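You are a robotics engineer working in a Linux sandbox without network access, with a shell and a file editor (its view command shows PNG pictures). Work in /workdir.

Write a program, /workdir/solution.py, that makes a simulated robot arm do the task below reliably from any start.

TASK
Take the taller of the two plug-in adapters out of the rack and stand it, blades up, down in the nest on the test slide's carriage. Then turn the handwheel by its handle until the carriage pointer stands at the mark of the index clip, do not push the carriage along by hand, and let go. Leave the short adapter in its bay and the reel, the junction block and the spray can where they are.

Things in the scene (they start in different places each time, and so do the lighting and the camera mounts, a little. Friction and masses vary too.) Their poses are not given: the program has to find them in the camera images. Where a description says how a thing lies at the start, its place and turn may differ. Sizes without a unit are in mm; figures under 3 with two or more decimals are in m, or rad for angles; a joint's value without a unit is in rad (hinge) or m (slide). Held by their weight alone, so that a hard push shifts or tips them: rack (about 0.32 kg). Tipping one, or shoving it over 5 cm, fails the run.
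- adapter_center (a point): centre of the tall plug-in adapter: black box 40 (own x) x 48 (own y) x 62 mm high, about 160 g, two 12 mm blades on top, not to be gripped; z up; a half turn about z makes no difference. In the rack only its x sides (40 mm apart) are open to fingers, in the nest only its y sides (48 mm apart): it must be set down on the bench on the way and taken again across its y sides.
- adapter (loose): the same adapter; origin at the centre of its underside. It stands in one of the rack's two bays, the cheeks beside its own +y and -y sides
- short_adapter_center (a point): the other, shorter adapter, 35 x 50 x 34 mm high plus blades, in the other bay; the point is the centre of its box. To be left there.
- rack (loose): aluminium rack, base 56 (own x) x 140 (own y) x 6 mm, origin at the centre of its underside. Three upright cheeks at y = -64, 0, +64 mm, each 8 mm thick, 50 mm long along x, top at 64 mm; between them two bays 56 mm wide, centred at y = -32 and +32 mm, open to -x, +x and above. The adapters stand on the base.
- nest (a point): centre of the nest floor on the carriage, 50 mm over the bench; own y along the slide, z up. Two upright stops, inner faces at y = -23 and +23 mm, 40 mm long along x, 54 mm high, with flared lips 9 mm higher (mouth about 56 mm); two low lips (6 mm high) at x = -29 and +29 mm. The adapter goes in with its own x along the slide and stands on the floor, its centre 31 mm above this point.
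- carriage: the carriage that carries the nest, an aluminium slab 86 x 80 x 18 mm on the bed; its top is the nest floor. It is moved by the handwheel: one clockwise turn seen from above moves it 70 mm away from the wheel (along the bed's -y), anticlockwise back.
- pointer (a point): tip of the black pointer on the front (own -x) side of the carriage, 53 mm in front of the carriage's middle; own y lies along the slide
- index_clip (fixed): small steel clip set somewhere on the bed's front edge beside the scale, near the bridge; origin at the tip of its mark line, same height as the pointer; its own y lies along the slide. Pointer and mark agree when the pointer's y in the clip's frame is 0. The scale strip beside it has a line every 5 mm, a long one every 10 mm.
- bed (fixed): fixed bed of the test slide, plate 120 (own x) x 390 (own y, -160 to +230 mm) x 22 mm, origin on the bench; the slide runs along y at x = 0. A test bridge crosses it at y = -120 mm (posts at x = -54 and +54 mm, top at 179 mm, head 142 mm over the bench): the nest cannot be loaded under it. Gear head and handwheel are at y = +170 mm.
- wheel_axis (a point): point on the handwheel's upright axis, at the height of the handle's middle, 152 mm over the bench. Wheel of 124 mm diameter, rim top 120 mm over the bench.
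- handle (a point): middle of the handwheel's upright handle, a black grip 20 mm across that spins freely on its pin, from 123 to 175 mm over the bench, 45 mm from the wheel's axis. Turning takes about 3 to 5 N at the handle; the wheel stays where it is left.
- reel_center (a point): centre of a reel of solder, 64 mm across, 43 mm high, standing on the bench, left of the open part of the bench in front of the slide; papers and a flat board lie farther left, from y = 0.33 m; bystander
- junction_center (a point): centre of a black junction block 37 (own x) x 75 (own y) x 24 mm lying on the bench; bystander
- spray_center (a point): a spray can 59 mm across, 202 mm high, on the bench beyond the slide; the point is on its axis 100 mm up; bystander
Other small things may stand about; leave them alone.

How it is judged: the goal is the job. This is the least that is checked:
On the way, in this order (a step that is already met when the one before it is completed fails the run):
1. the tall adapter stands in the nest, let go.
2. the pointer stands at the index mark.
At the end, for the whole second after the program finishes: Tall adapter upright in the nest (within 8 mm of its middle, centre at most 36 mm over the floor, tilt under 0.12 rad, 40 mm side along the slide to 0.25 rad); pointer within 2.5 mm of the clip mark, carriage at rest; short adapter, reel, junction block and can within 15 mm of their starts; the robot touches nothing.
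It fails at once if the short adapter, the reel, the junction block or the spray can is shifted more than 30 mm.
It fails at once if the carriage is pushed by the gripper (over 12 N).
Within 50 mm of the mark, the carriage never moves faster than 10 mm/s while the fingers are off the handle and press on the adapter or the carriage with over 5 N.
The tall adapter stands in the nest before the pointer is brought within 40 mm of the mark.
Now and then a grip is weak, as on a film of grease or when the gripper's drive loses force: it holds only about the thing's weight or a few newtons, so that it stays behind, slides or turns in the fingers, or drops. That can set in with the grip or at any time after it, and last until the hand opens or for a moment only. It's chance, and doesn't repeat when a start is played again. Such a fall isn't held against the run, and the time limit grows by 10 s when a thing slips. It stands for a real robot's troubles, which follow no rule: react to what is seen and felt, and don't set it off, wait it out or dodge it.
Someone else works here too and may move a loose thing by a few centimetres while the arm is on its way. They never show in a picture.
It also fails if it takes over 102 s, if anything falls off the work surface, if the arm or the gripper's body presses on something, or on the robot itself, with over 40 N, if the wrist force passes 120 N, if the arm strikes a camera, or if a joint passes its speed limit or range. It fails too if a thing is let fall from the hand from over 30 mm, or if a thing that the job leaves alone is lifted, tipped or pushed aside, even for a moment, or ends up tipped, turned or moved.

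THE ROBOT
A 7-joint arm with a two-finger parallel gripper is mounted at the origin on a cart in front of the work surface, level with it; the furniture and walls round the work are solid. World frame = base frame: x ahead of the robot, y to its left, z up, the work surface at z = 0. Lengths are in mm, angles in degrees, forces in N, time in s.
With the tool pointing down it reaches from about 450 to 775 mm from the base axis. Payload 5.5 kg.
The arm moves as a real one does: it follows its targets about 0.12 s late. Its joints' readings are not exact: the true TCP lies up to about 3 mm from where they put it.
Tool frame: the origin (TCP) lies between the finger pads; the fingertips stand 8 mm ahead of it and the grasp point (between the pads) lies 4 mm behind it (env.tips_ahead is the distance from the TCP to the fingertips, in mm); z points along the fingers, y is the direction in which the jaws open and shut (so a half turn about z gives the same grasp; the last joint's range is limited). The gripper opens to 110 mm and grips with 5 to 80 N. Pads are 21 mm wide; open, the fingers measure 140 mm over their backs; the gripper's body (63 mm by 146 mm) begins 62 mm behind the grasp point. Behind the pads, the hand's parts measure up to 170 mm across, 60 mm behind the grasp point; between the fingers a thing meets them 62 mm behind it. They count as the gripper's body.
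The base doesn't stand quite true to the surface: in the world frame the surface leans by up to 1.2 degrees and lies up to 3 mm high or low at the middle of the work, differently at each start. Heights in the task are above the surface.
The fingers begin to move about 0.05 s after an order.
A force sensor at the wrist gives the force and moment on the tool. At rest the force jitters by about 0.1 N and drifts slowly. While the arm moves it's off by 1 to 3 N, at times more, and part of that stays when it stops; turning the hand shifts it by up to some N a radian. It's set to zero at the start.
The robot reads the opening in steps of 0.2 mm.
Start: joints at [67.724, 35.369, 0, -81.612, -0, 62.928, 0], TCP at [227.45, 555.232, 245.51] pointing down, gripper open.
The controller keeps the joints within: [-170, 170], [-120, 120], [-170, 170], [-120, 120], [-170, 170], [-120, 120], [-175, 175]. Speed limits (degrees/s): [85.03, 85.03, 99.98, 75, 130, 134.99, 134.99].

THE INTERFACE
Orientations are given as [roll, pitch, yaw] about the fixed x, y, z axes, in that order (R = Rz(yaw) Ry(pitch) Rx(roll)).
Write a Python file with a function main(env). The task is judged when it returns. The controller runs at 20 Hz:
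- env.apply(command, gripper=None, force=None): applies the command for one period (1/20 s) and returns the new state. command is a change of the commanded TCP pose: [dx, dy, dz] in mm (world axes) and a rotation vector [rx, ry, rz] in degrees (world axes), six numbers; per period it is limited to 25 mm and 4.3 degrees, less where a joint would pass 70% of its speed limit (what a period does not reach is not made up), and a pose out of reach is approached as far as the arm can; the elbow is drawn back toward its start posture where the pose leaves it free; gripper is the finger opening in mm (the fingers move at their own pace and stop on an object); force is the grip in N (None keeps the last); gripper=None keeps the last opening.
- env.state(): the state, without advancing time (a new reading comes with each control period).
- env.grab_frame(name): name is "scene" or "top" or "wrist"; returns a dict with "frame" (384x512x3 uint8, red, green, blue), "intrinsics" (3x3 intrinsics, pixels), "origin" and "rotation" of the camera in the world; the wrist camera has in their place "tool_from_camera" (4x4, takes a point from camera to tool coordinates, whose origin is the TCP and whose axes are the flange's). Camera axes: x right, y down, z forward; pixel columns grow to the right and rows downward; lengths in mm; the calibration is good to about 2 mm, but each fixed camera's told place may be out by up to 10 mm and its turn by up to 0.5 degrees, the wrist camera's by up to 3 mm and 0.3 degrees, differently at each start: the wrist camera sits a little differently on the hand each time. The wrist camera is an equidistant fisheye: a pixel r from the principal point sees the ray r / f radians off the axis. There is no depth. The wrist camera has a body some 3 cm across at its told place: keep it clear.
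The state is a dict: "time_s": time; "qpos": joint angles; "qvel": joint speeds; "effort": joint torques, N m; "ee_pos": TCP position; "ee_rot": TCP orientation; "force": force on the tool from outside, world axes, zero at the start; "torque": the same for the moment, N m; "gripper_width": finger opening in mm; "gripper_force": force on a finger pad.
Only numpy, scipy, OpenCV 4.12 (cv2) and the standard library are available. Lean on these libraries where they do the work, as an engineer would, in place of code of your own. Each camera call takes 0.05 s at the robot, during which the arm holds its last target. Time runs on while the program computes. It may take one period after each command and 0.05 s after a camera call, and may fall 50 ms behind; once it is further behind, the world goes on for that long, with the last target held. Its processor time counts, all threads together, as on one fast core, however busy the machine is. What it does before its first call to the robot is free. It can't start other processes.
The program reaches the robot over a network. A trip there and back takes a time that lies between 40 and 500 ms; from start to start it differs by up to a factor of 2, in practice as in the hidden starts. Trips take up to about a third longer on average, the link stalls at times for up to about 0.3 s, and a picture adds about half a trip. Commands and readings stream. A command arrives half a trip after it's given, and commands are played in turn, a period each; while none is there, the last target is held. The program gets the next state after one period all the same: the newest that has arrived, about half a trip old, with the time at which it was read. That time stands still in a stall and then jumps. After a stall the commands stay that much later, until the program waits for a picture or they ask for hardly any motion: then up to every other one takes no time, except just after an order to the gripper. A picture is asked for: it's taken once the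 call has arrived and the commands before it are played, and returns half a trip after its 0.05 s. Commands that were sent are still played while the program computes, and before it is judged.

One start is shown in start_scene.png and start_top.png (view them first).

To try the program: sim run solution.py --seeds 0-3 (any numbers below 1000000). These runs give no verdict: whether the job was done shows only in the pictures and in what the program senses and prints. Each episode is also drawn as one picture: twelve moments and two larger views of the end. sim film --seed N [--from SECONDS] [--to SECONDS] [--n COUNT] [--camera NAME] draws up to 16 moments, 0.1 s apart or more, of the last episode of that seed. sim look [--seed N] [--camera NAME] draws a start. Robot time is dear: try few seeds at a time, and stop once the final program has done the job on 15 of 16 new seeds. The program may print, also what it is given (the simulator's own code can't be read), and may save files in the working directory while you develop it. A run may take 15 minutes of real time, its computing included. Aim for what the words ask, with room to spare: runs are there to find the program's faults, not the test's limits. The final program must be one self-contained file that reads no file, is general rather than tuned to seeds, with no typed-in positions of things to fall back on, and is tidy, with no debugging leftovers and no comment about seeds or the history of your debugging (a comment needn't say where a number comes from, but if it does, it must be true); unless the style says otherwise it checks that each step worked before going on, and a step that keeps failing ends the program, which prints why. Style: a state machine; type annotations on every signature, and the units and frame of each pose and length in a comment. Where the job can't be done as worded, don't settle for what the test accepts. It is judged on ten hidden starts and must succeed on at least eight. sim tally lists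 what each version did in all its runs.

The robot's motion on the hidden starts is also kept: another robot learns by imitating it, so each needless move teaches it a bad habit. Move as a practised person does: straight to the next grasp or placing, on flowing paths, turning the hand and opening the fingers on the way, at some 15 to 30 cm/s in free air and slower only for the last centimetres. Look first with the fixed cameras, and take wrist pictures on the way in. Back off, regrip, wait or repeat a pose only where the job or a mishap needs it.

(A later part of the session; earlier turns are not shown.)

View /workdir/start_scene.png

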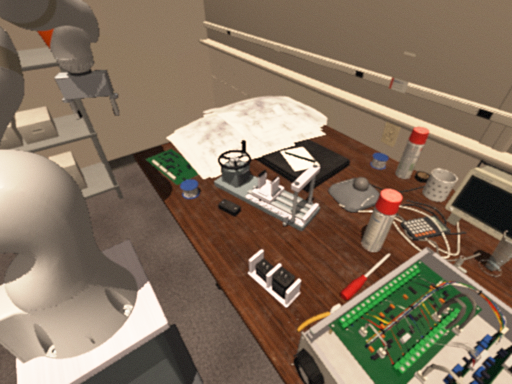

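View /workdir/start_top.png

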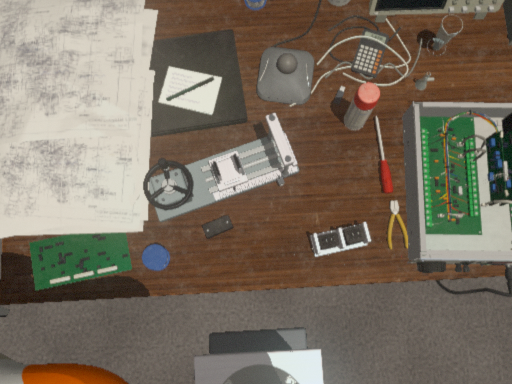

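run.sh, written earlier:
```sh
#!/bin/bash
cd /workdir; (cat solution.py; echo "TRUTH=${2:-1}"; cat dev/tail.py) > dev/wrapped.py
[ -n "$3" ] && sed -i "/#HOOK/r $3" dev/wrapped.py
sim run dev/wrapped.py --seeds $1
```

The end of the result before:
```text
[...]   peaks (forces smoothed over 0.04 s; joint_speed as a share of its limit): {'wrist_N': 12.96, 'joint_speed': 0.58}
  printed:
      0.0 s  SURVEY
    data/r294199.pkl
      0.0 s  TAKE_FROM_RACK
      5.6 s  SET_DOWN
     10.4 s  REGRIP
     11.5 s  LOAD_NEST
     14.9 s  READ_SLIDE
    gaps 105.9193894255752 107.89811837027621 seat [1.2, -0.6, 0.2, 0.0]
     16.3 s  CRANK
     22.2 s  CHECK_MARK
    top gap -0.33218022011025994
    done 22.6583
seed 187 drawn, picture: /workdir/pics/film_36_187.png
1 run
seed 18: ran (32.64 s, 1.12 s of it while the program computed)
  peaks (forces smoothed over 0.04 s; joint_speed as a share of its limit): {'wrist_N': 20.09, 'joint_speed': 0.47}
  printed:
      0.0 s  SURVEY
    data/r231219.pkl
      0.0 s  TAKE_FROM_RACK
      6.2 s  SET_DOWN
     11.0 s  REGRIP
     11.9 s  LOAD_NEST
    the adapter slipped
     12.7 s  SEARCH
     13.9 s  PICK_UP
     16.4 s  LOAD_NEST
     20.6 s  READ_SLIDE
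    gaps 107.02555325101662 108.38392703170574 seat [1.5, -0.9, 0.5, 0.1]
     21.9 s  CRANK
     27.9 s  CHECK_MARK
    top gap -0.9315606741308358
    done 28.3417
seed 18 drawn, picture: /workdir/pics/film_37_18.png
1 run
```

```bash
cd /workdir && cat solution.py
```

```bash
cd /workdir && sim film --seed 166 --from 4 --to 6.2; ls pics | tail -5; cat dev/run.sh dev/tail.py dev/hookA.txt
```

```text
"""Load the tall adapter into the test slide's nest and crank the carriage to the index mark.

Lengths are in mm, angles in degrees, forces in N and times in s. The world frame is the robot's
base frame. A pose is a 4x4 world-from-thing transform. A station is a world pose of the TCP
written as [x, y, z, yaw, pitch]: the hand points down, its jaws open along the yaw's y axis.

Things are found by fitting the outlines of simple solid models to the pictures: first in the
top camera, then in one wrist picture on the way in to each grasp or placing.
"""
from collections import Counter
from dataclasses import dataclass
from enum import Enum, IntEnum, auto
from itertools import product
from typing import Any, Callable, Iterable, Optional, Sequence

import cv2
import numpy as np
from scipy.ndimage import median_filter, uniform_filter1d
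from scipy.optimize import least_squares
from scipy.spatial import ConvexHull, KDTree
from scipy.spatial.distance import cdist
from scipy.spatial.transform import Rotation

Array = np.ndarray
Params = dict[str, float]  # a model's free values: lengths in mm, angles in degrees
Legs = Sequence[tuple[Array, float]]  # a path: stations, each with the speed (mm/s) toward it
cv2.setNumThreads(1)

PERIOD = 0.05  # s
REACH = (450.0, 775.0)  # mm from the base axis, hand pointing down
NEST_FLOOR, NEST_MOUTH = 50.0, 113.0  # mm over the bench
WHEEL_Y = 170.0  # mm along the bed's y to the wheel's axis
CRANK = 45.0  # mm from the wheel's axis to the handle
HANDLE_WIDTH = 20.0  # mm
LEAD = 70.0  # mm of carriage travel along the bed's +y per anticlockwise turn
ACROSS_X, ACROSS_Y = 40.0, 48.0  # mm over the adapter's own x and y sides
GRIP_HEIGHT = 40.0  # mm from the adapter's underside up to the TCP
OVER_RACK = 86.0  # mm above the grasp in the rack: the adapter clears the cheeks, the gripper's body the bridge
HANDLE_HEIGHT = 152.0  # mm from the bench up to the TCP while cranking
OPEN = 80.0  # mm between the pads; enough to turn the hand round the standing adapter
FIRM, SOFT = 22.0, 5.0  # N: grip for carrying and cranking, and for seating so that the pads give way first
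FAST, NEAR, CREEP = 280.0, 80.0, 25.0  # mm/s: in free air, for the last centimetres, feeling for contact
TURN_RATE = 70.0  # degrees/s of the hand's yaw; its pitch changes half as fast
CRANK_SPEED = 130.0  # mm/s of the handle
ACCELERATION = 700.0  # mm/s^2
MARK_TOLERANCE = 1.0  # mm between pointer and mark that is left as it is
ATTEMPTS = 6  # times a state may be entered


class Stuck(Exception):
    """The job cannot go on."""


# ---------------------------------------------------------------- geometry

def pose(x: float = 0, y: float = 0, z: float = 0, yaw: float = 0, pitch: float = 0, roll: float = 0) -> Array:
    """4x4 parent-from-child transform, R = Rz(yaw) Ry(pitch) Rx(roll); mm and degrees."""
    (cy, cp, cr), (sy, sp, sr) = np.cos(a := np.radians([yaw, pitch, roll])), np.sin(a)
    return np.array([[cy * cp, cy * sp * sr - sy * cr, cy * sp * cr + sy * sr, x],
                     [sy * cp, sy * sp * sr + cy * cr, sy * sp * cr - cy * sr, y],
                     [-sp, cp * sr, cp * cr, z],
                     [0, 0, 0, 1]])


def carry(transform: Array, points: Any) -> Array:
    """Points (mm) of a transform's child frame, in its parent frame."""
    return np.asarray(points, float) @ transform[:3, :3].T + transform[:3, 3]


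def nearest_turn(angle: float, target: float, period: float) -> float:
    """The angle plus whole periods that lies closest to the target; degrees."""
    return angle + period * round((target - angle) / period)


def box(x: tuple[float, float], y: tuple[float, float], z: tuple[float, float], rounding: float = 0) -> Array:
    """Vertices of a box given by its three ranges, its upright edges rounded; mm."""
    arc = np.radians([0, 45, 90] if rounding else [0])
    return np.array([[x[i] + (2 * i - 1) * rounding * (np.cos(a) - 1), y[j] + (2 * j - 1) * rounding * (np.sin(a) - 1), h]
                     for i in (0, 1) for j in (0, 1) for a in arc for h in z])


def post(x: float, y: float, *rings: tuple[float, float], sides: int = 12) -> Array:
    """Vertices of an upright round solid at (x, y), from (radius, height) rings; mm."""
    turns = np.linspace(0, 2 * np.pi, sides, endpoint=False)
    return np.array([[x + r * np.cos(a), y + r * np.sin(a), h] for r, h in rings for a in turns])


# ---------------------------------------------------------------- models

class Tone(IntEnum):
    """What a surface looks like. UNKNOWN surfaces hide things but give no edges."""
    BENCH = 0
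    LIGHT = 1
    BLACK = 2
    STEEL = 3
    UNKNOWN = 4


LIGHTNESS, WARMTH = 0, 1  # picture channels, see View
# (tone in front, tone behind) -> (channel that shows the edge, sign of its step going outward)
EDGE_KINDS = {(Tone.LIGHT, Tone.BENCH): (LIGHTNESS, -1), (Tone.LIGHT, Tone.BLACK): (LIGHTNESS, -1),
              (Tone.BLACK, Tone.LIGHT): (LIGHTNESS, 1), (Tone.BLACK, Tone.BENCH): (WARMTH, 1),
              (Tone.STEEL, Tone.LIGHT): (LIGHTNESS, 1), (Tone.STEEL, Tone.BENCH): (LIGHTNESS, -1)}
EDGE_TABLE = np.array([[EDGE_KINDS.get((front, back), (0, 0)) for back in Tone] for front in Tone])


class Body:
    """A rigid thing made of convex parts, each a tone and its vertices (mm, the body's own frame)."""

    def __init__(self, *parts: tuple[Tone, Array]) -> None:
        self.tones = np.array([tone for tone, _ in parts])
        self.vertices = [vertices for _, vertices in parts]
        faces = [np.unique(ConvexHull(vertices).equations.round(4), axis=0) for vertices in self.vertices]
        self.faces = np.vstack(faces).astype(np.float32)
        self.first_face = np.cumsum([0] + [len(f) for f in faces[:-1]])

    def ranges(self, eye: Array, rays: Array) -> Array:
        """Distance (mm) from the eye along each unit ray to each part, inf for a miss; own frame."""
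        height = (self.faces[:, :3] @ eye + self.faces[:, 3]).astype(np.float32)[:, None]
        slope = self.faces[:, :3] @ rays.T.astype(np.float32) + np.float32(1e-9)
        crossing = -height / slope
        enter = np.maximum.reduceat(np.where(slope < 0, crossing, 0), self.first_face)
        leave = np.minimum.reduceat(np.where(slope < 0, np.inf, crossing), self.first_face)
        return np.where(enter < leave, enter, np.inf)


Scene = list[tuple[Body, Array]]  # bodies with their world poses
Model = Callable[[Params], Scene]

# The hand, in the tool frame (mm); a finger is given with its pad at y = 0.
PALM = Body((Tone.UNKNOWN, box((-32, 32), (-90, 90), (-120, -77))))
FINGER = Body((Tone.UNKNOWN, box((-14, 14), (-2, 18), (-80, 11))))


def adapter_body(half_x: float, half_y: float, height: float) -> Body:
    """A plug-in adapter; mm, origin at the centre of its underside."""
    sides = (-half_x, half_x), (-half_y, half_y)
    shell = np.vstack([box(*sides, (0.5, height - 2), 6.5), box(*(np.array(sides) - [-2, 2]), (0, height), 4.5)])
    blades = [(Tone.LIGHT, box((-2.9, 2.9), (y - 0.8, y + 0.8), (height, height + 10.5))) for y in (-6.5, 6.5)]
    return Body((Tone.BLACK, shell), *blades)


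TALL, SHORT = adapter_body(20, 24, 62), adapter_body(17.5, 25, 34)
# mm, origin at the centre of the rack's underside
RACK = Body((Tone.LIGHT, box((-28, 28), (-70, 70), (0, 6))),
            *[(Tone.LIGHT, box((-25, 25), (y - 4, y + 4), (6, 64))) for y in (-64, 0, 64)])
# mm, the bed's frame: plate, gear head, bridge beam, test head, posts and their feet
BED = Body((Tone.LIGHT, box((-60, 60), (-160, 230), (0, 20.5))),
           (Tone.LIGHT, box((-36, 36), (134, 206), (22, 95))),
           (Tone.LIGHT, box((-64.5, 64.5), (-133, -107), (165, 179))),
           (Tone.UNKNOWN, box((-20, 20), (-135, -105), (142, 165))),
           *[(Tone.STEEL, post(x, -120, (6, 22), (6, 165), sides=8)) for x in (-54, 54)],
           *[(Tone.STEEL, post(x, -120, (9, 24), (9, 28))) for x in (-54, 54)])
# mm, origin on the bench below the nest's middle: slab, stops, their flared lips, pointer
CARRIAGE = Body((Tone.LIGHT, box((-43, 43), (-40, 40), (32, 50))),
                *[(Tone.LIGHT, box((-20, 20), (y - 3, y + 3), (50, 104))) for y in (-26, 26)],
                *[(Tone.BLACK, carry(pose(y=side * 26.8, z=107.8, roll=-side * 30), box((-20, 20), (-1.6, 1.6), (-5.2, 5.2))))
                  for side in (-1, 1)],
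                (Tone.BLACK, box((-47, -42), (-2.2, 2.2), (30, 33))))
# mm, origin on the bench on the slide's axis, level with the mark
CLIP = Body((Tone.STEEL, box((-78, -58), (-7.5, 7.5), (16.5, 29.6))), (Tone.STEEL, box((-79, -64), (-5.5, 5.5), (12, 16.5))))
# mm, origin on the bench on the wheel's axis, x toward the handle
RIM = Body(*[(Tone.BLACK, np.vstack([carry(pose(yaw=a + d) @ pose(56.3, 0, 114.7, roll=90), post(0, 0, (6, 0), sides=8))
                                     for d in (0, 20)])) for a in range(0, 360, 20)])
SPOKES = Body(*[(Tone.BLACK, carry(pose(z=114, yaw=a, pitch=90), post(0, 0, (5.8, 16), (5.8, 54), sides=8))) for a in (0, 120, 240)])
HANDLE = Body((Tone.BLACK, post(CRANK, 0, (10, 125), (10, 170), (7, 176), (2, 178))))


def placed(p: Params) -> Array:
    """World pose of a model: its place and yaw, and the bench's lean about the world's x and y."""
    return pose(p["x"], p["y"], p["z"], 0, p["lean_y"], p["lean_x"]) @ pose(yaw=p["yaw"])


def solids(scene: Scene) -> list[tuple[Array, Tone]]:
    """All parts of a scene as world vertices (mm) and tone, the lowest top first."""
    parts = [(carry(at, vertices), tone) for body, at in scene for tone, vertices in zip(body.tones, body.vertices)]
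    return sorted(parts, key=lambda part: part[0][:, 2].max())


def bed_model(p: Params) -> Scene:
    """The parts of the slide that look the same however it is set."""
    return [(BED, placed(p)), (RIM, placed(p) @ pose(y=WHEEL_Y))]


def adapter_model(p: Params) -> Scene:
    """The tall adapter on the bench, centred on x, y: standing, or tipped (90) toward its yaw onto an x (0) or y (90) side."""
    height = 31 if not p["tipped"] else 24 if p["side"] else 20
    return [(TALL, placed(p) @ pose(z=height, pitch=p["tipped"]) @ pose(z=-31, yaw=p["side"]))]


class Rack(IntEnum):
    """The order of the bodies in the rack's model."""
    FRAME = 0
    TALL = 1
    SHORT = 2


def rack_model(p: Params) -> Scene:
    """The rack, the tall adapter (tall_*: its offset from the middle of the -y bay) and the short one."""
    rack = placed(p)
    return [(RACK, rack), (TALL, rack @ pose(p["tall_x"], p["tall_y"] - 32, 6, p["tall_yaw"])),
            (SHORT, rack @ pose(p["short_x"], p["short_y"] + 32, 6))]


class Slide(IntEnum):
    """The order of the bodies in the slide's models."""
    BED = 0
    CARRIAGE = 1
    CLIP = 2
    RIM = 3
    SPOKES = 4
    HANDLE = 5
    ADAPTER = 6


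def slide_model(p: Params) -> Scene:
    """The slide; carriage and clip are places along the bed's y, wheel is the handle's bearing from the bed's x."""
    bed = placed(p)
    wheel = bed @ pose(y=WHEEL_Y, yaw=p["wheel"])
    return [(BED, bed), (CARRIAGE, bed @ pose(y=p["carriage"])), (CLIP, bed @ pose(y=p["clip"])),
            (RIM, bed @ pose(y=WHEEL_Y)), (SPOKES, wheel), (HANDLE, wheel)]


def loaded_slide_model(p: Params) -> Scene:
    """The slide with the adapter in its nest (seat_*: its offset from the middle of the nest's floor, bed axes)."""
    centre = pose(p["seat_x"], p["carriage"] + p["seat_y"], NEST_FLOOR + 31 + p["seat_z"], pitch=p["seat_tilt"])
    return [*slide_model(p), (TALL, placed(p) @ centre @ pose(z=-31, yaw=90))]


# ---------------------------------------------------------------- vision

class View:
    """One picture with its camera, and the parts of the hand that are in it."""

    def __init__(self, shot: dict[str, Any], tool: Optional[Array] = None, opening: float = 0) -> None:
        """A wrist picture comes with the TCP's world pose and the finger opening (mm)."""
        self.fisheye = tool is not None
        if self.fisheye:
            self.camera = tool @ shot["tool_from_camera"]  # world from camera
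            self.hand = [(PALM, tool), (FINGER, tool @ pose(y=opening / 2)), (FINGER, tool @ pose(y=-opening / 2, yaw=180))]
        else:
            self.camera = pose(*shot["origin"], *shot["rotation"][::-1])
            self.hand = []
        self.eye = self.camera[:3, 3]
        self.focal, self.centre = shot["intrinsics"][0, 0], shot["intrinsics"][:2, 2]
        self.frame = shot["frame"]
        colours = self.frame[::4, ::4].reshape(-1, 3).astype(np.float32)
        greys = colours[(colours.min(1) > 0.72 * colours.max(1)) & (colours.max(1) < 245) & (colours.min(1) > 70)]
        red, blue = self.frame[..., 0].astype(np.float32), self.frame[..., 2].astype(np.float32)
        blue = np.minimum(blue * np.median(greys[:, 0] / greys[:, 2]), 255)
        tint = np.maximum(red - blue, 0)
        # Lightness is high on metal only; warmth is high on metal and wood, and low on black.
        self.channels = np.stack([np.maximum(blue - 0.5 * tint, 0), red + 2 * tint])

    def project(self, points: Array) -> Array:
        """Pixels of world points (mm)."""
        local = (points - self.eye) @ self.camera[:3, :3]
        if not self.fisheye:
            return self.centre + self.focal * local[..., :2] / local[..., 2:]
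        off_axis = np.hypot(local[..., :1], local[..., 1:2]) + 1e-9
        return self.centre + self.focal * local[..., :2] * np.arctan2(off_axis, local[..., 2:]) / off_axis

    def rays(self, pixels: Array) -> Array:
        """Unit world directions of pixels."""
        flat = (pixels - self.centre) / self.focal
        radius = np.linalg.norm(flat, axis=-1, keepdims=True) + 1e-9
        angle = radius if self.fisheye else np.arctan(radius)
        return np.concatenate([flat * np.sin(angle) / radius, np.cos(angle)], -1) @ self.camera[:3, :3].T

    def on_plane(self, pixels: Array, height: float) -> Array:
        """World points (mm) at which pixels see the level plane z = height."""
        rays = self.rays(pixels)
        return self.eye + rays * (height - self.eye[2]) / rays[..., 2:]

    def sample(self, channel: Array, pixels: Array) -> Array:
        """Values at pixels (n, m, 2), each of the n rows from its own channel."""
        _, rows, columns = self.channels.shape
        where = np.clip(pixels, 0, [columns - 1, rows - 1]).astype(np.float32)
        where[..., 1] += (channel * rows)[:, None]
        return cv2.remap(self.channels.reshape(-1, columns), where, None, cv2.INTER_LINEAR)


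def contrast(inner: Array, outer: Array) -> Array:
    """Size of a step relative to the brightness round it, so that shadows hardly matter."""
    return (outer - inner) / (outer + inner + 25)


class Outline:
    """The points of a scene's visible silhouette edges, as one view would show them."""

    def __init__(self, view: View, scene: Scene, spacing: float = 3) -> None:
        """Spacing is in pixels."""
        self.view = view
        rows = []
        for index, (body, placed) in enumerate(scene):
            in_camera = np.linalg.inv(view.camera) @ placed
< truncated lines 297-928 >
...station at handle height, at a bearing (degrees) and radius (mm) from the wheel's axis."""
        x, y = radius * np.cos(np.radians(wheel)), radius * np.sin(np.radians(wheel))
        return self.on_slide(x - self.jaw_offset, WHEEL_Y + y, HANDLE_HEIGHT)

    def grasp_station(self, width: float) -> Array:
        """The station that grips the standing adapter across the sides that are this far (mm) apart."""
        place = carry(self.adapter, [0, 0, GRIP_HEIGHT])
        return station(place, hand_yaw(heading(self.adapter) + (90 if width == ACROSS_X else 0), place, self.slide["yaw"] - 90))

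    def grasp(self, legs: Legs, width: float) -> bool:
        """Go in along the legs and grip the adapter, this wide (mm); on a bump or another width, let go."""
        if self.arm.move(legs, self.arm.pushed(10)) and self.arm.close(width, FIRM):
            self.in_hand = np.linalg.inv(self.arm.tool) @ self.adapter
            return True
        print("the grasp missed")
        self.arm.release()
        return False

    def lead_handle(self, start: float, free: Array) -> float:
        """Turn the held handle from a bearing to the goal, and return the bearing reached (degrees).

        The circle gives way to the force along the crank, counted from the reading free (N).
        """
        axis, give = self.handle_station(0, 0), np.zeros(5)
        arc = np.linspace(0, np.radians(abs(self.goal_wheel - start)) * CRANK, 200)
        covered = timed(arc, np.full(len(arc), CRANK_SPEED))
        for share, speed in zip(covered / arc[-1], np.diff(covered, prepend=0) / PERIOD):
            wheel = start + share * (self.goal_wheel - start)
            widened = np.hypot(CRANK, 0.07 * speed)  # the lagging arm cuts inside its circle
            self.arm.step(self.handle_station(wheel, widened) + give)
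            force = self.arm.state["force"] - free
            if self.arm.lost(HANDLE_WIDTH) or np.linalg.norm(force) > 45:
                print("the handle slipped or jammed")
                return wheel
            spoke = (self.arm.state["ee_pos"] - axis[:3])[:2] / CRANK
            give[:3] += PERIOD * np.array([*(0.18 * (force[:2] @ spoke) * spoke), 0.03 * force[2]])  # gains in mm/s per N
        self.arm.pause(0.1)
        return self.goal_wheel

    def slipped(self) -> State:
        """The adapter is no longer properly in the hand: open the hand, and decide where to look for it."""
        print("the adapter slipped")
        where = self.arm.tool[:3, 3]
        if not self.arm.wait(lambda: self.arm.width < 3, 0.8):  # caught by a corner or a blade: it must not fall
            self.arm.grip = SOFT
            landed = self.arm.pushed(3)
            self.arm.move([(raised(self.arm.at, 20 - self.arm.at[2]), CREEP / 2)], lambda: landed() or self.arm.width < 3)
        self.arm.release()
        self.adapter = pose(*where[:2])
        if np.linalg.norm(where[:2] - rack_model(self.rack)[Rack.TALL][1][:2, 3]) < 26:
            self.arm.move([(raised(self.arm.at, max(GRIP_HEIGHT + 6 + OVER_RACK - self.arm.at[2], 0)), FAST)])
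            return State.TAKE_FROM_RACK
        if np.linalg.norm(where[:2] - self.on_slide(0, self.slide["carriage"], NEST_FLOOR)[:2]) < 10:
            return State.READ_SLIDE
        return State.SEARCH

    def survey(self) -> State:
        """Find everything with the top camera."""
        top = View(self.env.grab_frame("top"))
        slide, rack = find_slide(top), find_rack(top)
        if min(slide.support(), rack.support()) < 0.45:
            print("the slide or the rack is not to be seen")
            return State.SURVEY
        self.slide_from_top = slide.params
        self.slide, self.rack = {**slide.params, "z": 0}, rack.params
        self.clutter = find_clutter(top, slide_model(slide.params) + rack_model(self.rack), placed(self.slide))
        return State.TAKE_FROM_RACK

    def take_from_rack(self) -> State:
        """Look at the rack from just above it and grip the tall adapter across its x sides."""
        self.adapter = rack_model(self.rack)[Rack.TALL][1]
        grip, _ = sidestep(self.grasp_station(ACROSS_X), self.tops())
        self.arm.move(self.way(self.arm.at, raised(grip, OVER_RACK)))
        fit = fit_rack(self.arm.look(), self.rack)
        if min(fit.support(Rack.FRAME), fit.support(Rack.TALL)) < 0.55:
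            print("the adapter is not where it was")
            return State.SEARCH
        error = np.array([fit.params[axis] - self.rack[axis] for axis in "xy"])
        if self.visits[State.TAKE_FROM_RACK] == 1 and np.linalg.norm(error) < 22:  # the top camera's own, not a moved rack
            self.slide = {**self.slide, "x": self.slide["x"] + error[0], "y": self.slide["y"] + error[1]}
            self.clutter = np.roll(self.clutter, (error / CELL).round().astype(int), (0, 1))
        self.rack = fit.params
        self.adapter = rack_model(self.rack)[Rack.TALL][1]
        grip, shift = sidestep(self.grasp_station(ACROSS_X), self.tops())
        self.arm.opening = max(OPEN, ACROSS_X + 2 * shift + 16)
        if self.grasp(descent(grip, OVER_RACK - 12), ACROSS_X):
            return State.SET_DOWN
        self.arm.move([(raised(self.arm.at, grip[2] + OVER_RACK - self.arm.at[2]), FAST)])
        return State.TAKE_FROM_RACK

    def set_down(self) -> State:
        """Stand the adapter on the bench as it has to stand in the nest, and turn the open hand round it."""
        nest = self.on_slide(0, self.slide["carriage"], NEST_FLOOR)
        spot = choose_spot(self.tops(), placed(self.slide), self.arm.at, nest)
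        rest = station([*spot, self.rack["z"] + GRIP_HEIGHT], nest[3] - 90)
        clear = raised(self.arm.at, max(self.rack["z"] + GRIP_HEIGHT + 6 + OVER_RACK - self.arm.at[2], 20))
        legs = [(raised(self.arm.at, 20), 2 * NEAR), (clear, FAST), *self.way(clear, raised(rest, 30), LOADED_HAND)]
        self.arm.touch_down(legs, rest, ACROSS_X)
        if self.arm.lost(ACROSS_X):
            return self.slipped()
        if np.linalg.norm(self.arm.at[:3] - rest[:3]) > 32:
            print("the adapter met something on its way")
            self.arm.grip = FIRM
            return State.SET_DOWN
        self.adapter = pose(*self.arm.at[:2], self.rack["z"], heading(self.arm.command @ self.in_hand))
        turned = station([*self.arm.at[:2], max(self.arm.tool[2, 3], rest[2] - 2)], nest[3])
        self.arm.release()
        return State.REGRIP if self.arm.move([(turned, NEAR)], self.arm.pushed(20)) else State.SEARCH

    def regrip(self) -> State:
        """See that the adapter stands between the fingers and grip it across its y sides."""
        x, y, z = self.adapter[:3, 3]
        guess = dict(x=x, y=y, z=z, yaw=heading(self.adapter), lean_x=0, lean_y=0, tipped=0, side=0)
        fit = fit_adapter(self.arm.look(), guess, 14)
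        if fit.support() < 0.45:
            print("the adapter is not where it was")
            return State.SEARCH
        self.adapter = placed(fit.params)
        grip = self.grasp_station(ACROSS_Y)
        there = np.all(np.abs(grip - self.arm.at) < [6, 6, 6, 6, 1])
        return State.LOAD_NEST if self.grasp([] if there else [(grip, NEAR)], ACROSS_Y) else State.SEARCH

    def load_nest(self) -> State:
        """Carry the adapter over the nest, see how both lie, lower it in and let go."""
        lifted = raised(self.arm.at, 20)
        over = self.on_slide(-5, self.slide["carriage"] - 10, NEST_MOUTH + GRIP_HEIGHT + 20)
        self.arm.move([(lifted, 2 * NEAR), *self.way(lifted, over, LOADED_HAND)], lambda: self.arm.lost(ACROSS_Y))
        view = None if self.arm.lost(ACROSS_Y) else self.arm.look()
        if self.arm.lost(ACROSS_Y):
            return self.slipped()
        fit = fit_nest_and_load(view, self.slide, self.arm.tool, self.in_hand)
        if min(fit.support(Slide.BED, Slide.CARRIAGE), fit.support(Slide.ADAPTER)) < 0.4:
            print("the nest or the held adapter is not clear in the picture")
            return State.LOAD_NEST
        p = self.slide = fit.params
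        self.jaw_offset = p["held_y"]
        rest = self.on_slide(-self.jaw_offset, p["carriage"] + p["held_x"], NEST_FLOOR - p["held_z"])
        rest[4] = -p["held_pitch"] if abs(p["held_pitch"]) > 4 else 0
        self.arm.touch_down([(raised(rest, NEST_MOUTH - NEST_FLOOR + 12), FAST)], rest, ACROSS_Y)
        if self.arm.lost(ACROSS_Y):
            return self.slipped()
        if self.arm.at[2] - rest[2] > 22:
            print("the adapter caught on the nest")
            self.arm.grip = FIRM
            return State.LOAD_NEST
        self.arm.release()
        return State.READ_SLIDE

    def read_slide(self) -> State:
        """On the way up to the handle, see that the adapter is seated and how far the pointer is from the mark."""
        clear = raised(self.arm.at, max(NEST_MOUTH + 22 - self.arm.at[2], 0))
        self.arm.move([(clear, FAST), *self.way(clear, self.on_slide(-30, 40, 195))])
        view = self.arm.look()
        fit = fit_loaded_slide(view, self.slide)
        self.adapter = loaded_slide_model(fit.params)[Slide.ADAPTER][1]
        if fit.support(Slide.ADAPTER) < 0.55:
            print("the adapter is not in the nest")
            return State.SEARCH
        p = self.slide = fit.params
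        if p["seat_z"] > 3.5 or abs(p["seat_x"]) > 6.5 or abs(p["seat_tilt"]) > 4.5:
            print("the adapter is not seated")
            return State.PICK_UP
        ruled, from_top = read_gap(view, p), self.slide_from_top["carriage"] - self.slide_from_top["clip"]
        gap = 0.75 * ruled + 0.25 * from_top if abs(ruled - from_top) < 4 else np.median([ruled, from_top, p["carriage"] - p["clip"]])
        self.goal_wheel = p["wheel"] - gap / LEAD * 360
        return State.CRANK

    def crank(self) -> State:
        """Grip the handle, lead it round until the pointer is due at the mark, and let go."""
        start = wheel = self.slide["wheel"]
        self.arm.opening = 56.0
        if self.arm.move(descent(self.handle_station(start), 48), self.arm.pushed(10)):
            free = np.array(self.arm.state["force"])
            if self.arm.close(HANDLE_WIDTH, FIRM):
                wheel = self.lead_handle(start, free)
        self.slide = {**self.slide, "wheel": wheel, "carriage": self.slide["carriage"] + (wheel - start) / 360 * LEAD}
        self.arm.release()
        self.arm.move([(raised(self.arm.at, self.handle_station(wheel)[2] + 50 - self.arm.at[2]), FAST)])
        return State.CHECK_MARK

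    def check_mark(self) -> State:
        """See that the wheel has come round as far as it should, and that the top camera agrees about the carriage."""
        view = self.arm.look()
        fit = refine(view, slide_model, find_handle(view, slide_model, self.slide), dict(x=3, y=3, z=3, wheel=5))
        if fit.support(Slide.SPOKES, Slide.HANDLE) < 0.4:
            print("the handle is not to be seen")
            self.arm.move([(self.on_slide(0, WHEEL_Y - 50, 230), FAST)])
            return State.CHECK_MARK
        self.slide = {**fit.params, "wheel": nearest_turn(fit.params["wheel"], self.slide["wheel"], 360)}
        if abs(self.slide["wheel"] - self.goal_wheel) / 360 * LEAD > MARK_TOLERANCE:
            return State.CRANK
        gap = gap_from_top(View(self.env.grab_frame("top")), {**self.slide, **self.slide_from_top})
        if gap is not None and abs(gap) > 7:
            self.goal_wheel = self.slide["wheel"] - gap / LEAD * 360
            return State.CRANK
        return State.DONE

    def search(self) -> State:
        """Look down on where the adapter was last, a little further along the bench each time this fails."""
        aside = (-50, -50, 70, -170, -50, 70)[self.visits[State.SEARCH] - 1]  # mm along the world's y
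        place = self.adapter[:2, 3] + [0, aside]
        place *= max(1, (REACH[0] - 20) / np.linalg.norm(place))
        clear = raised(self.arm.at, max(130 - self.arm.at[2], 0))
        self.arm.move([(clear, FAST), *self.way(clear, station([*place, 200], hand_yaw(-90, place, -90)))])
        view = self.arm.look()
        rack = fit_rack(view, self.rack)
        if rack.support(Rack.FRAME) > 0.6 and rack.body.size > 150:
            self.rack = rack.params
            if rack.support(Rack.TALL) > 0.65:
                return State.TAKE_FROM_RACK
        if fit_loaded_slide(view, self.slide).support(Slide.ADAPTER) > 0.65:
            return State.READ_SLIDE
        fit = find_dropped(view, self.fixtures(), self.clutter, self.rack["z"])
        if fit.support() < 0.6:
            print("the adapter is not to be seen")
            return State.SEARCH
        self.adapter = adapter_model(fit.params)[0][1]
        return State.STAND_UP if fit.params["tipped"] else State.PICK_UP

    def pick_up(self) -> State:
        """Grip the standing adapter: across its y sides if the fingers have room there, else across its x sides."""
        for width, then in ((ACROSS_Y, State.LOAD_NEST), (ACROSS_X, State.SET_DOWN)):
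            grip = self.grasp_station(width)
            if room_at(grip, self.tops()) > 0:
                self.arm.move(self.way(self.arm.at, raised(grip, 55)))
                return then if self.grasp(descent(grip), width) else State.SEARCH
        raise Stuck("the fingers have no room round the adapter")

    def stand_up(self) -> State:
        """Grip the lying adapter from above, lay the hand over until the adapter is nearly upright, and stand it down."""
        width = ACROSS_Y if abs(self.adapter[2, 0]) > 0.5 else ACROSS_X
        place = carry(self.adapter, [0, 0, 33])
        base_ward = np.degrees(np.arctan2(-self.adapter[1, 2], -self.adapter[0, 2]))
        grip = station(place, nearest_turn(base_ward, np.degrees(np.arctan2(place[1], place[0])) - 180, 360))
        tops = self.tops()
        if room_at(grip, tops) < 0:
            raise Stuck("the fingers have no room round the lying adapter")
        rest = choose_tilt(tops, choose_spot(tops, placed(self.slide), grip, grip))
        self.arm.move(self.way(self.arm.at, raised(grip, 70)))
        if not self.grasp(descent(grip), width):
            return State.SEARCH
        shell = carry(tool_pose(rest) @ self.in_hand, TALL.vertices[0])
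        rest = raised(rest, self.rack["z"] - shell[:, 2].min())
        clear, level = raised(grip, 90), station([*rest[:2], 130], rest[3])
        legs = [(clear, FAST), *self.way(clear, level, LOADED_HAND), (raised(rest, 60), NEAR)]
        if self.arm.move(legs, lambda: self.arm.lost(width)):
            self.arm.touch_down([], rest, width)
        if self.arm.lost(width):
            return self.slipped()
        self.arm.release()
        self.arm.pause(0.3)
        self.arm.move([(raised(rest, 80), 2 * NEAR), (raised(level, 60), FAST)])
        self.adapter = pose(*rest[:2])
        return State.SEARCH


def main(env: Any) -> None:
    try:
        Job(env).run()
        print("done")
    except Stuck as reason:
        print(f"stopped: {reason}")
```

```text
picture: /workdir/pics/part_0_166.png
look_96.png
look_97.png
look_98.png
look_99.png
part_0_166.png
#!/bin/bash
cd /workdir; (cat solution.py; echo "TRUTH=${2:-1}"; cat dev/tail.py) > dev/wrapped.py
[ -n "$3" ] && sed -i "/#HOOK/r $3" dev/wrapped.py
sim run dev/wrapped.py --seeds $1


# ---- development wrapper
import pickle as _pk
_main = main
_rg, _gt = read_gap, gap_from_top
def read_gap(v, p):
    g = _rg(v, p); print('gaps', g, p['carriage'] - p['clip'], 'seat', [round(float(p['seat_' + k]), 1) for k in ('x', 'y', 'z', 'tilt')]); return g
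def gap_from_top(v, p):
    g = _gt(v, p); print('top gap', g); return g
_LOG = dict(steps=[], shots=[], fits=[], notes=[])
_refine = refine
def refine(view, model, guess, spread, reaches=(5, 3, 2)):
    f = _refine(view, model, guess, spread, reaches)
    if view.fisheye or len(_LOG['shots']) > 1:
        names = {id(v): k for k, v in globals().items() if isinstance(v, Body)}
        _LOG['fits'].append((len(_LOG['shots']) - 1, f.params, [(names.get(id(b)), T) for b, T in model(f.params)], [round(f.support(b), 2) for b in range(f.body.max() + 1)] if len(f.body) else []))
    return f
class _Env:
    def __init__(s, e): s.e = e; s.job = None; s.fh = None
    def state(s): return s.e.state()
    def apply(s, c, g=None, f=None):
        st = s.e.apply(c, g, f); _LOG['steps'].append((st, s.job.arm.at.copy(), g)); return st
    def grab_frame(s, n):
        f = s.e.grab_frame(n); _LOG['shots'].append((n, f, s.e.state()))
        if s.fh is None:
            s.fh = 'data/r%d.pkl' % int(f['origin'][0] * 1000); print(s.fh)
        return f
def main(env):
    e = _Env(env); job = e.job = Job(e)
    #HOOK
    try:
        try:
            job.run(); print('done', job.arm.state['time_s'])
            _LOG['end'] = len(_LOG['steps'])
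            if TRUTH:
                a = job.arm; g = job.on_slide(-135, job.slide['clip'] - 40, 135); a.opening = 80
                a.move(job.way(a.at, g)); v = a.look(); _LOG['slide'] = job.slide
        except Stuck as r:
            print('stopped', r)
    finally:
        _pk.dump(_LOG, open(e.fh, 'wb'))
    _ap = e.apply; inj = dict(n=0, left=0)
    def apply(c, g=None, f=None):
        a = job.arm
        if inj['n'] < len(WHEN) and g == 0 and WHEN[inj['n']](job, a):
            inj['n'] += 1; inj['left'] = 4; inj['w'] = a.width + 5; print('INJECT', a.at.round())
        if inj['left']:
            inj['left'] -= 1; g = inj['w'] if g == 0 else g
        return _ap(c, g, f)
    e.apply = apply
```

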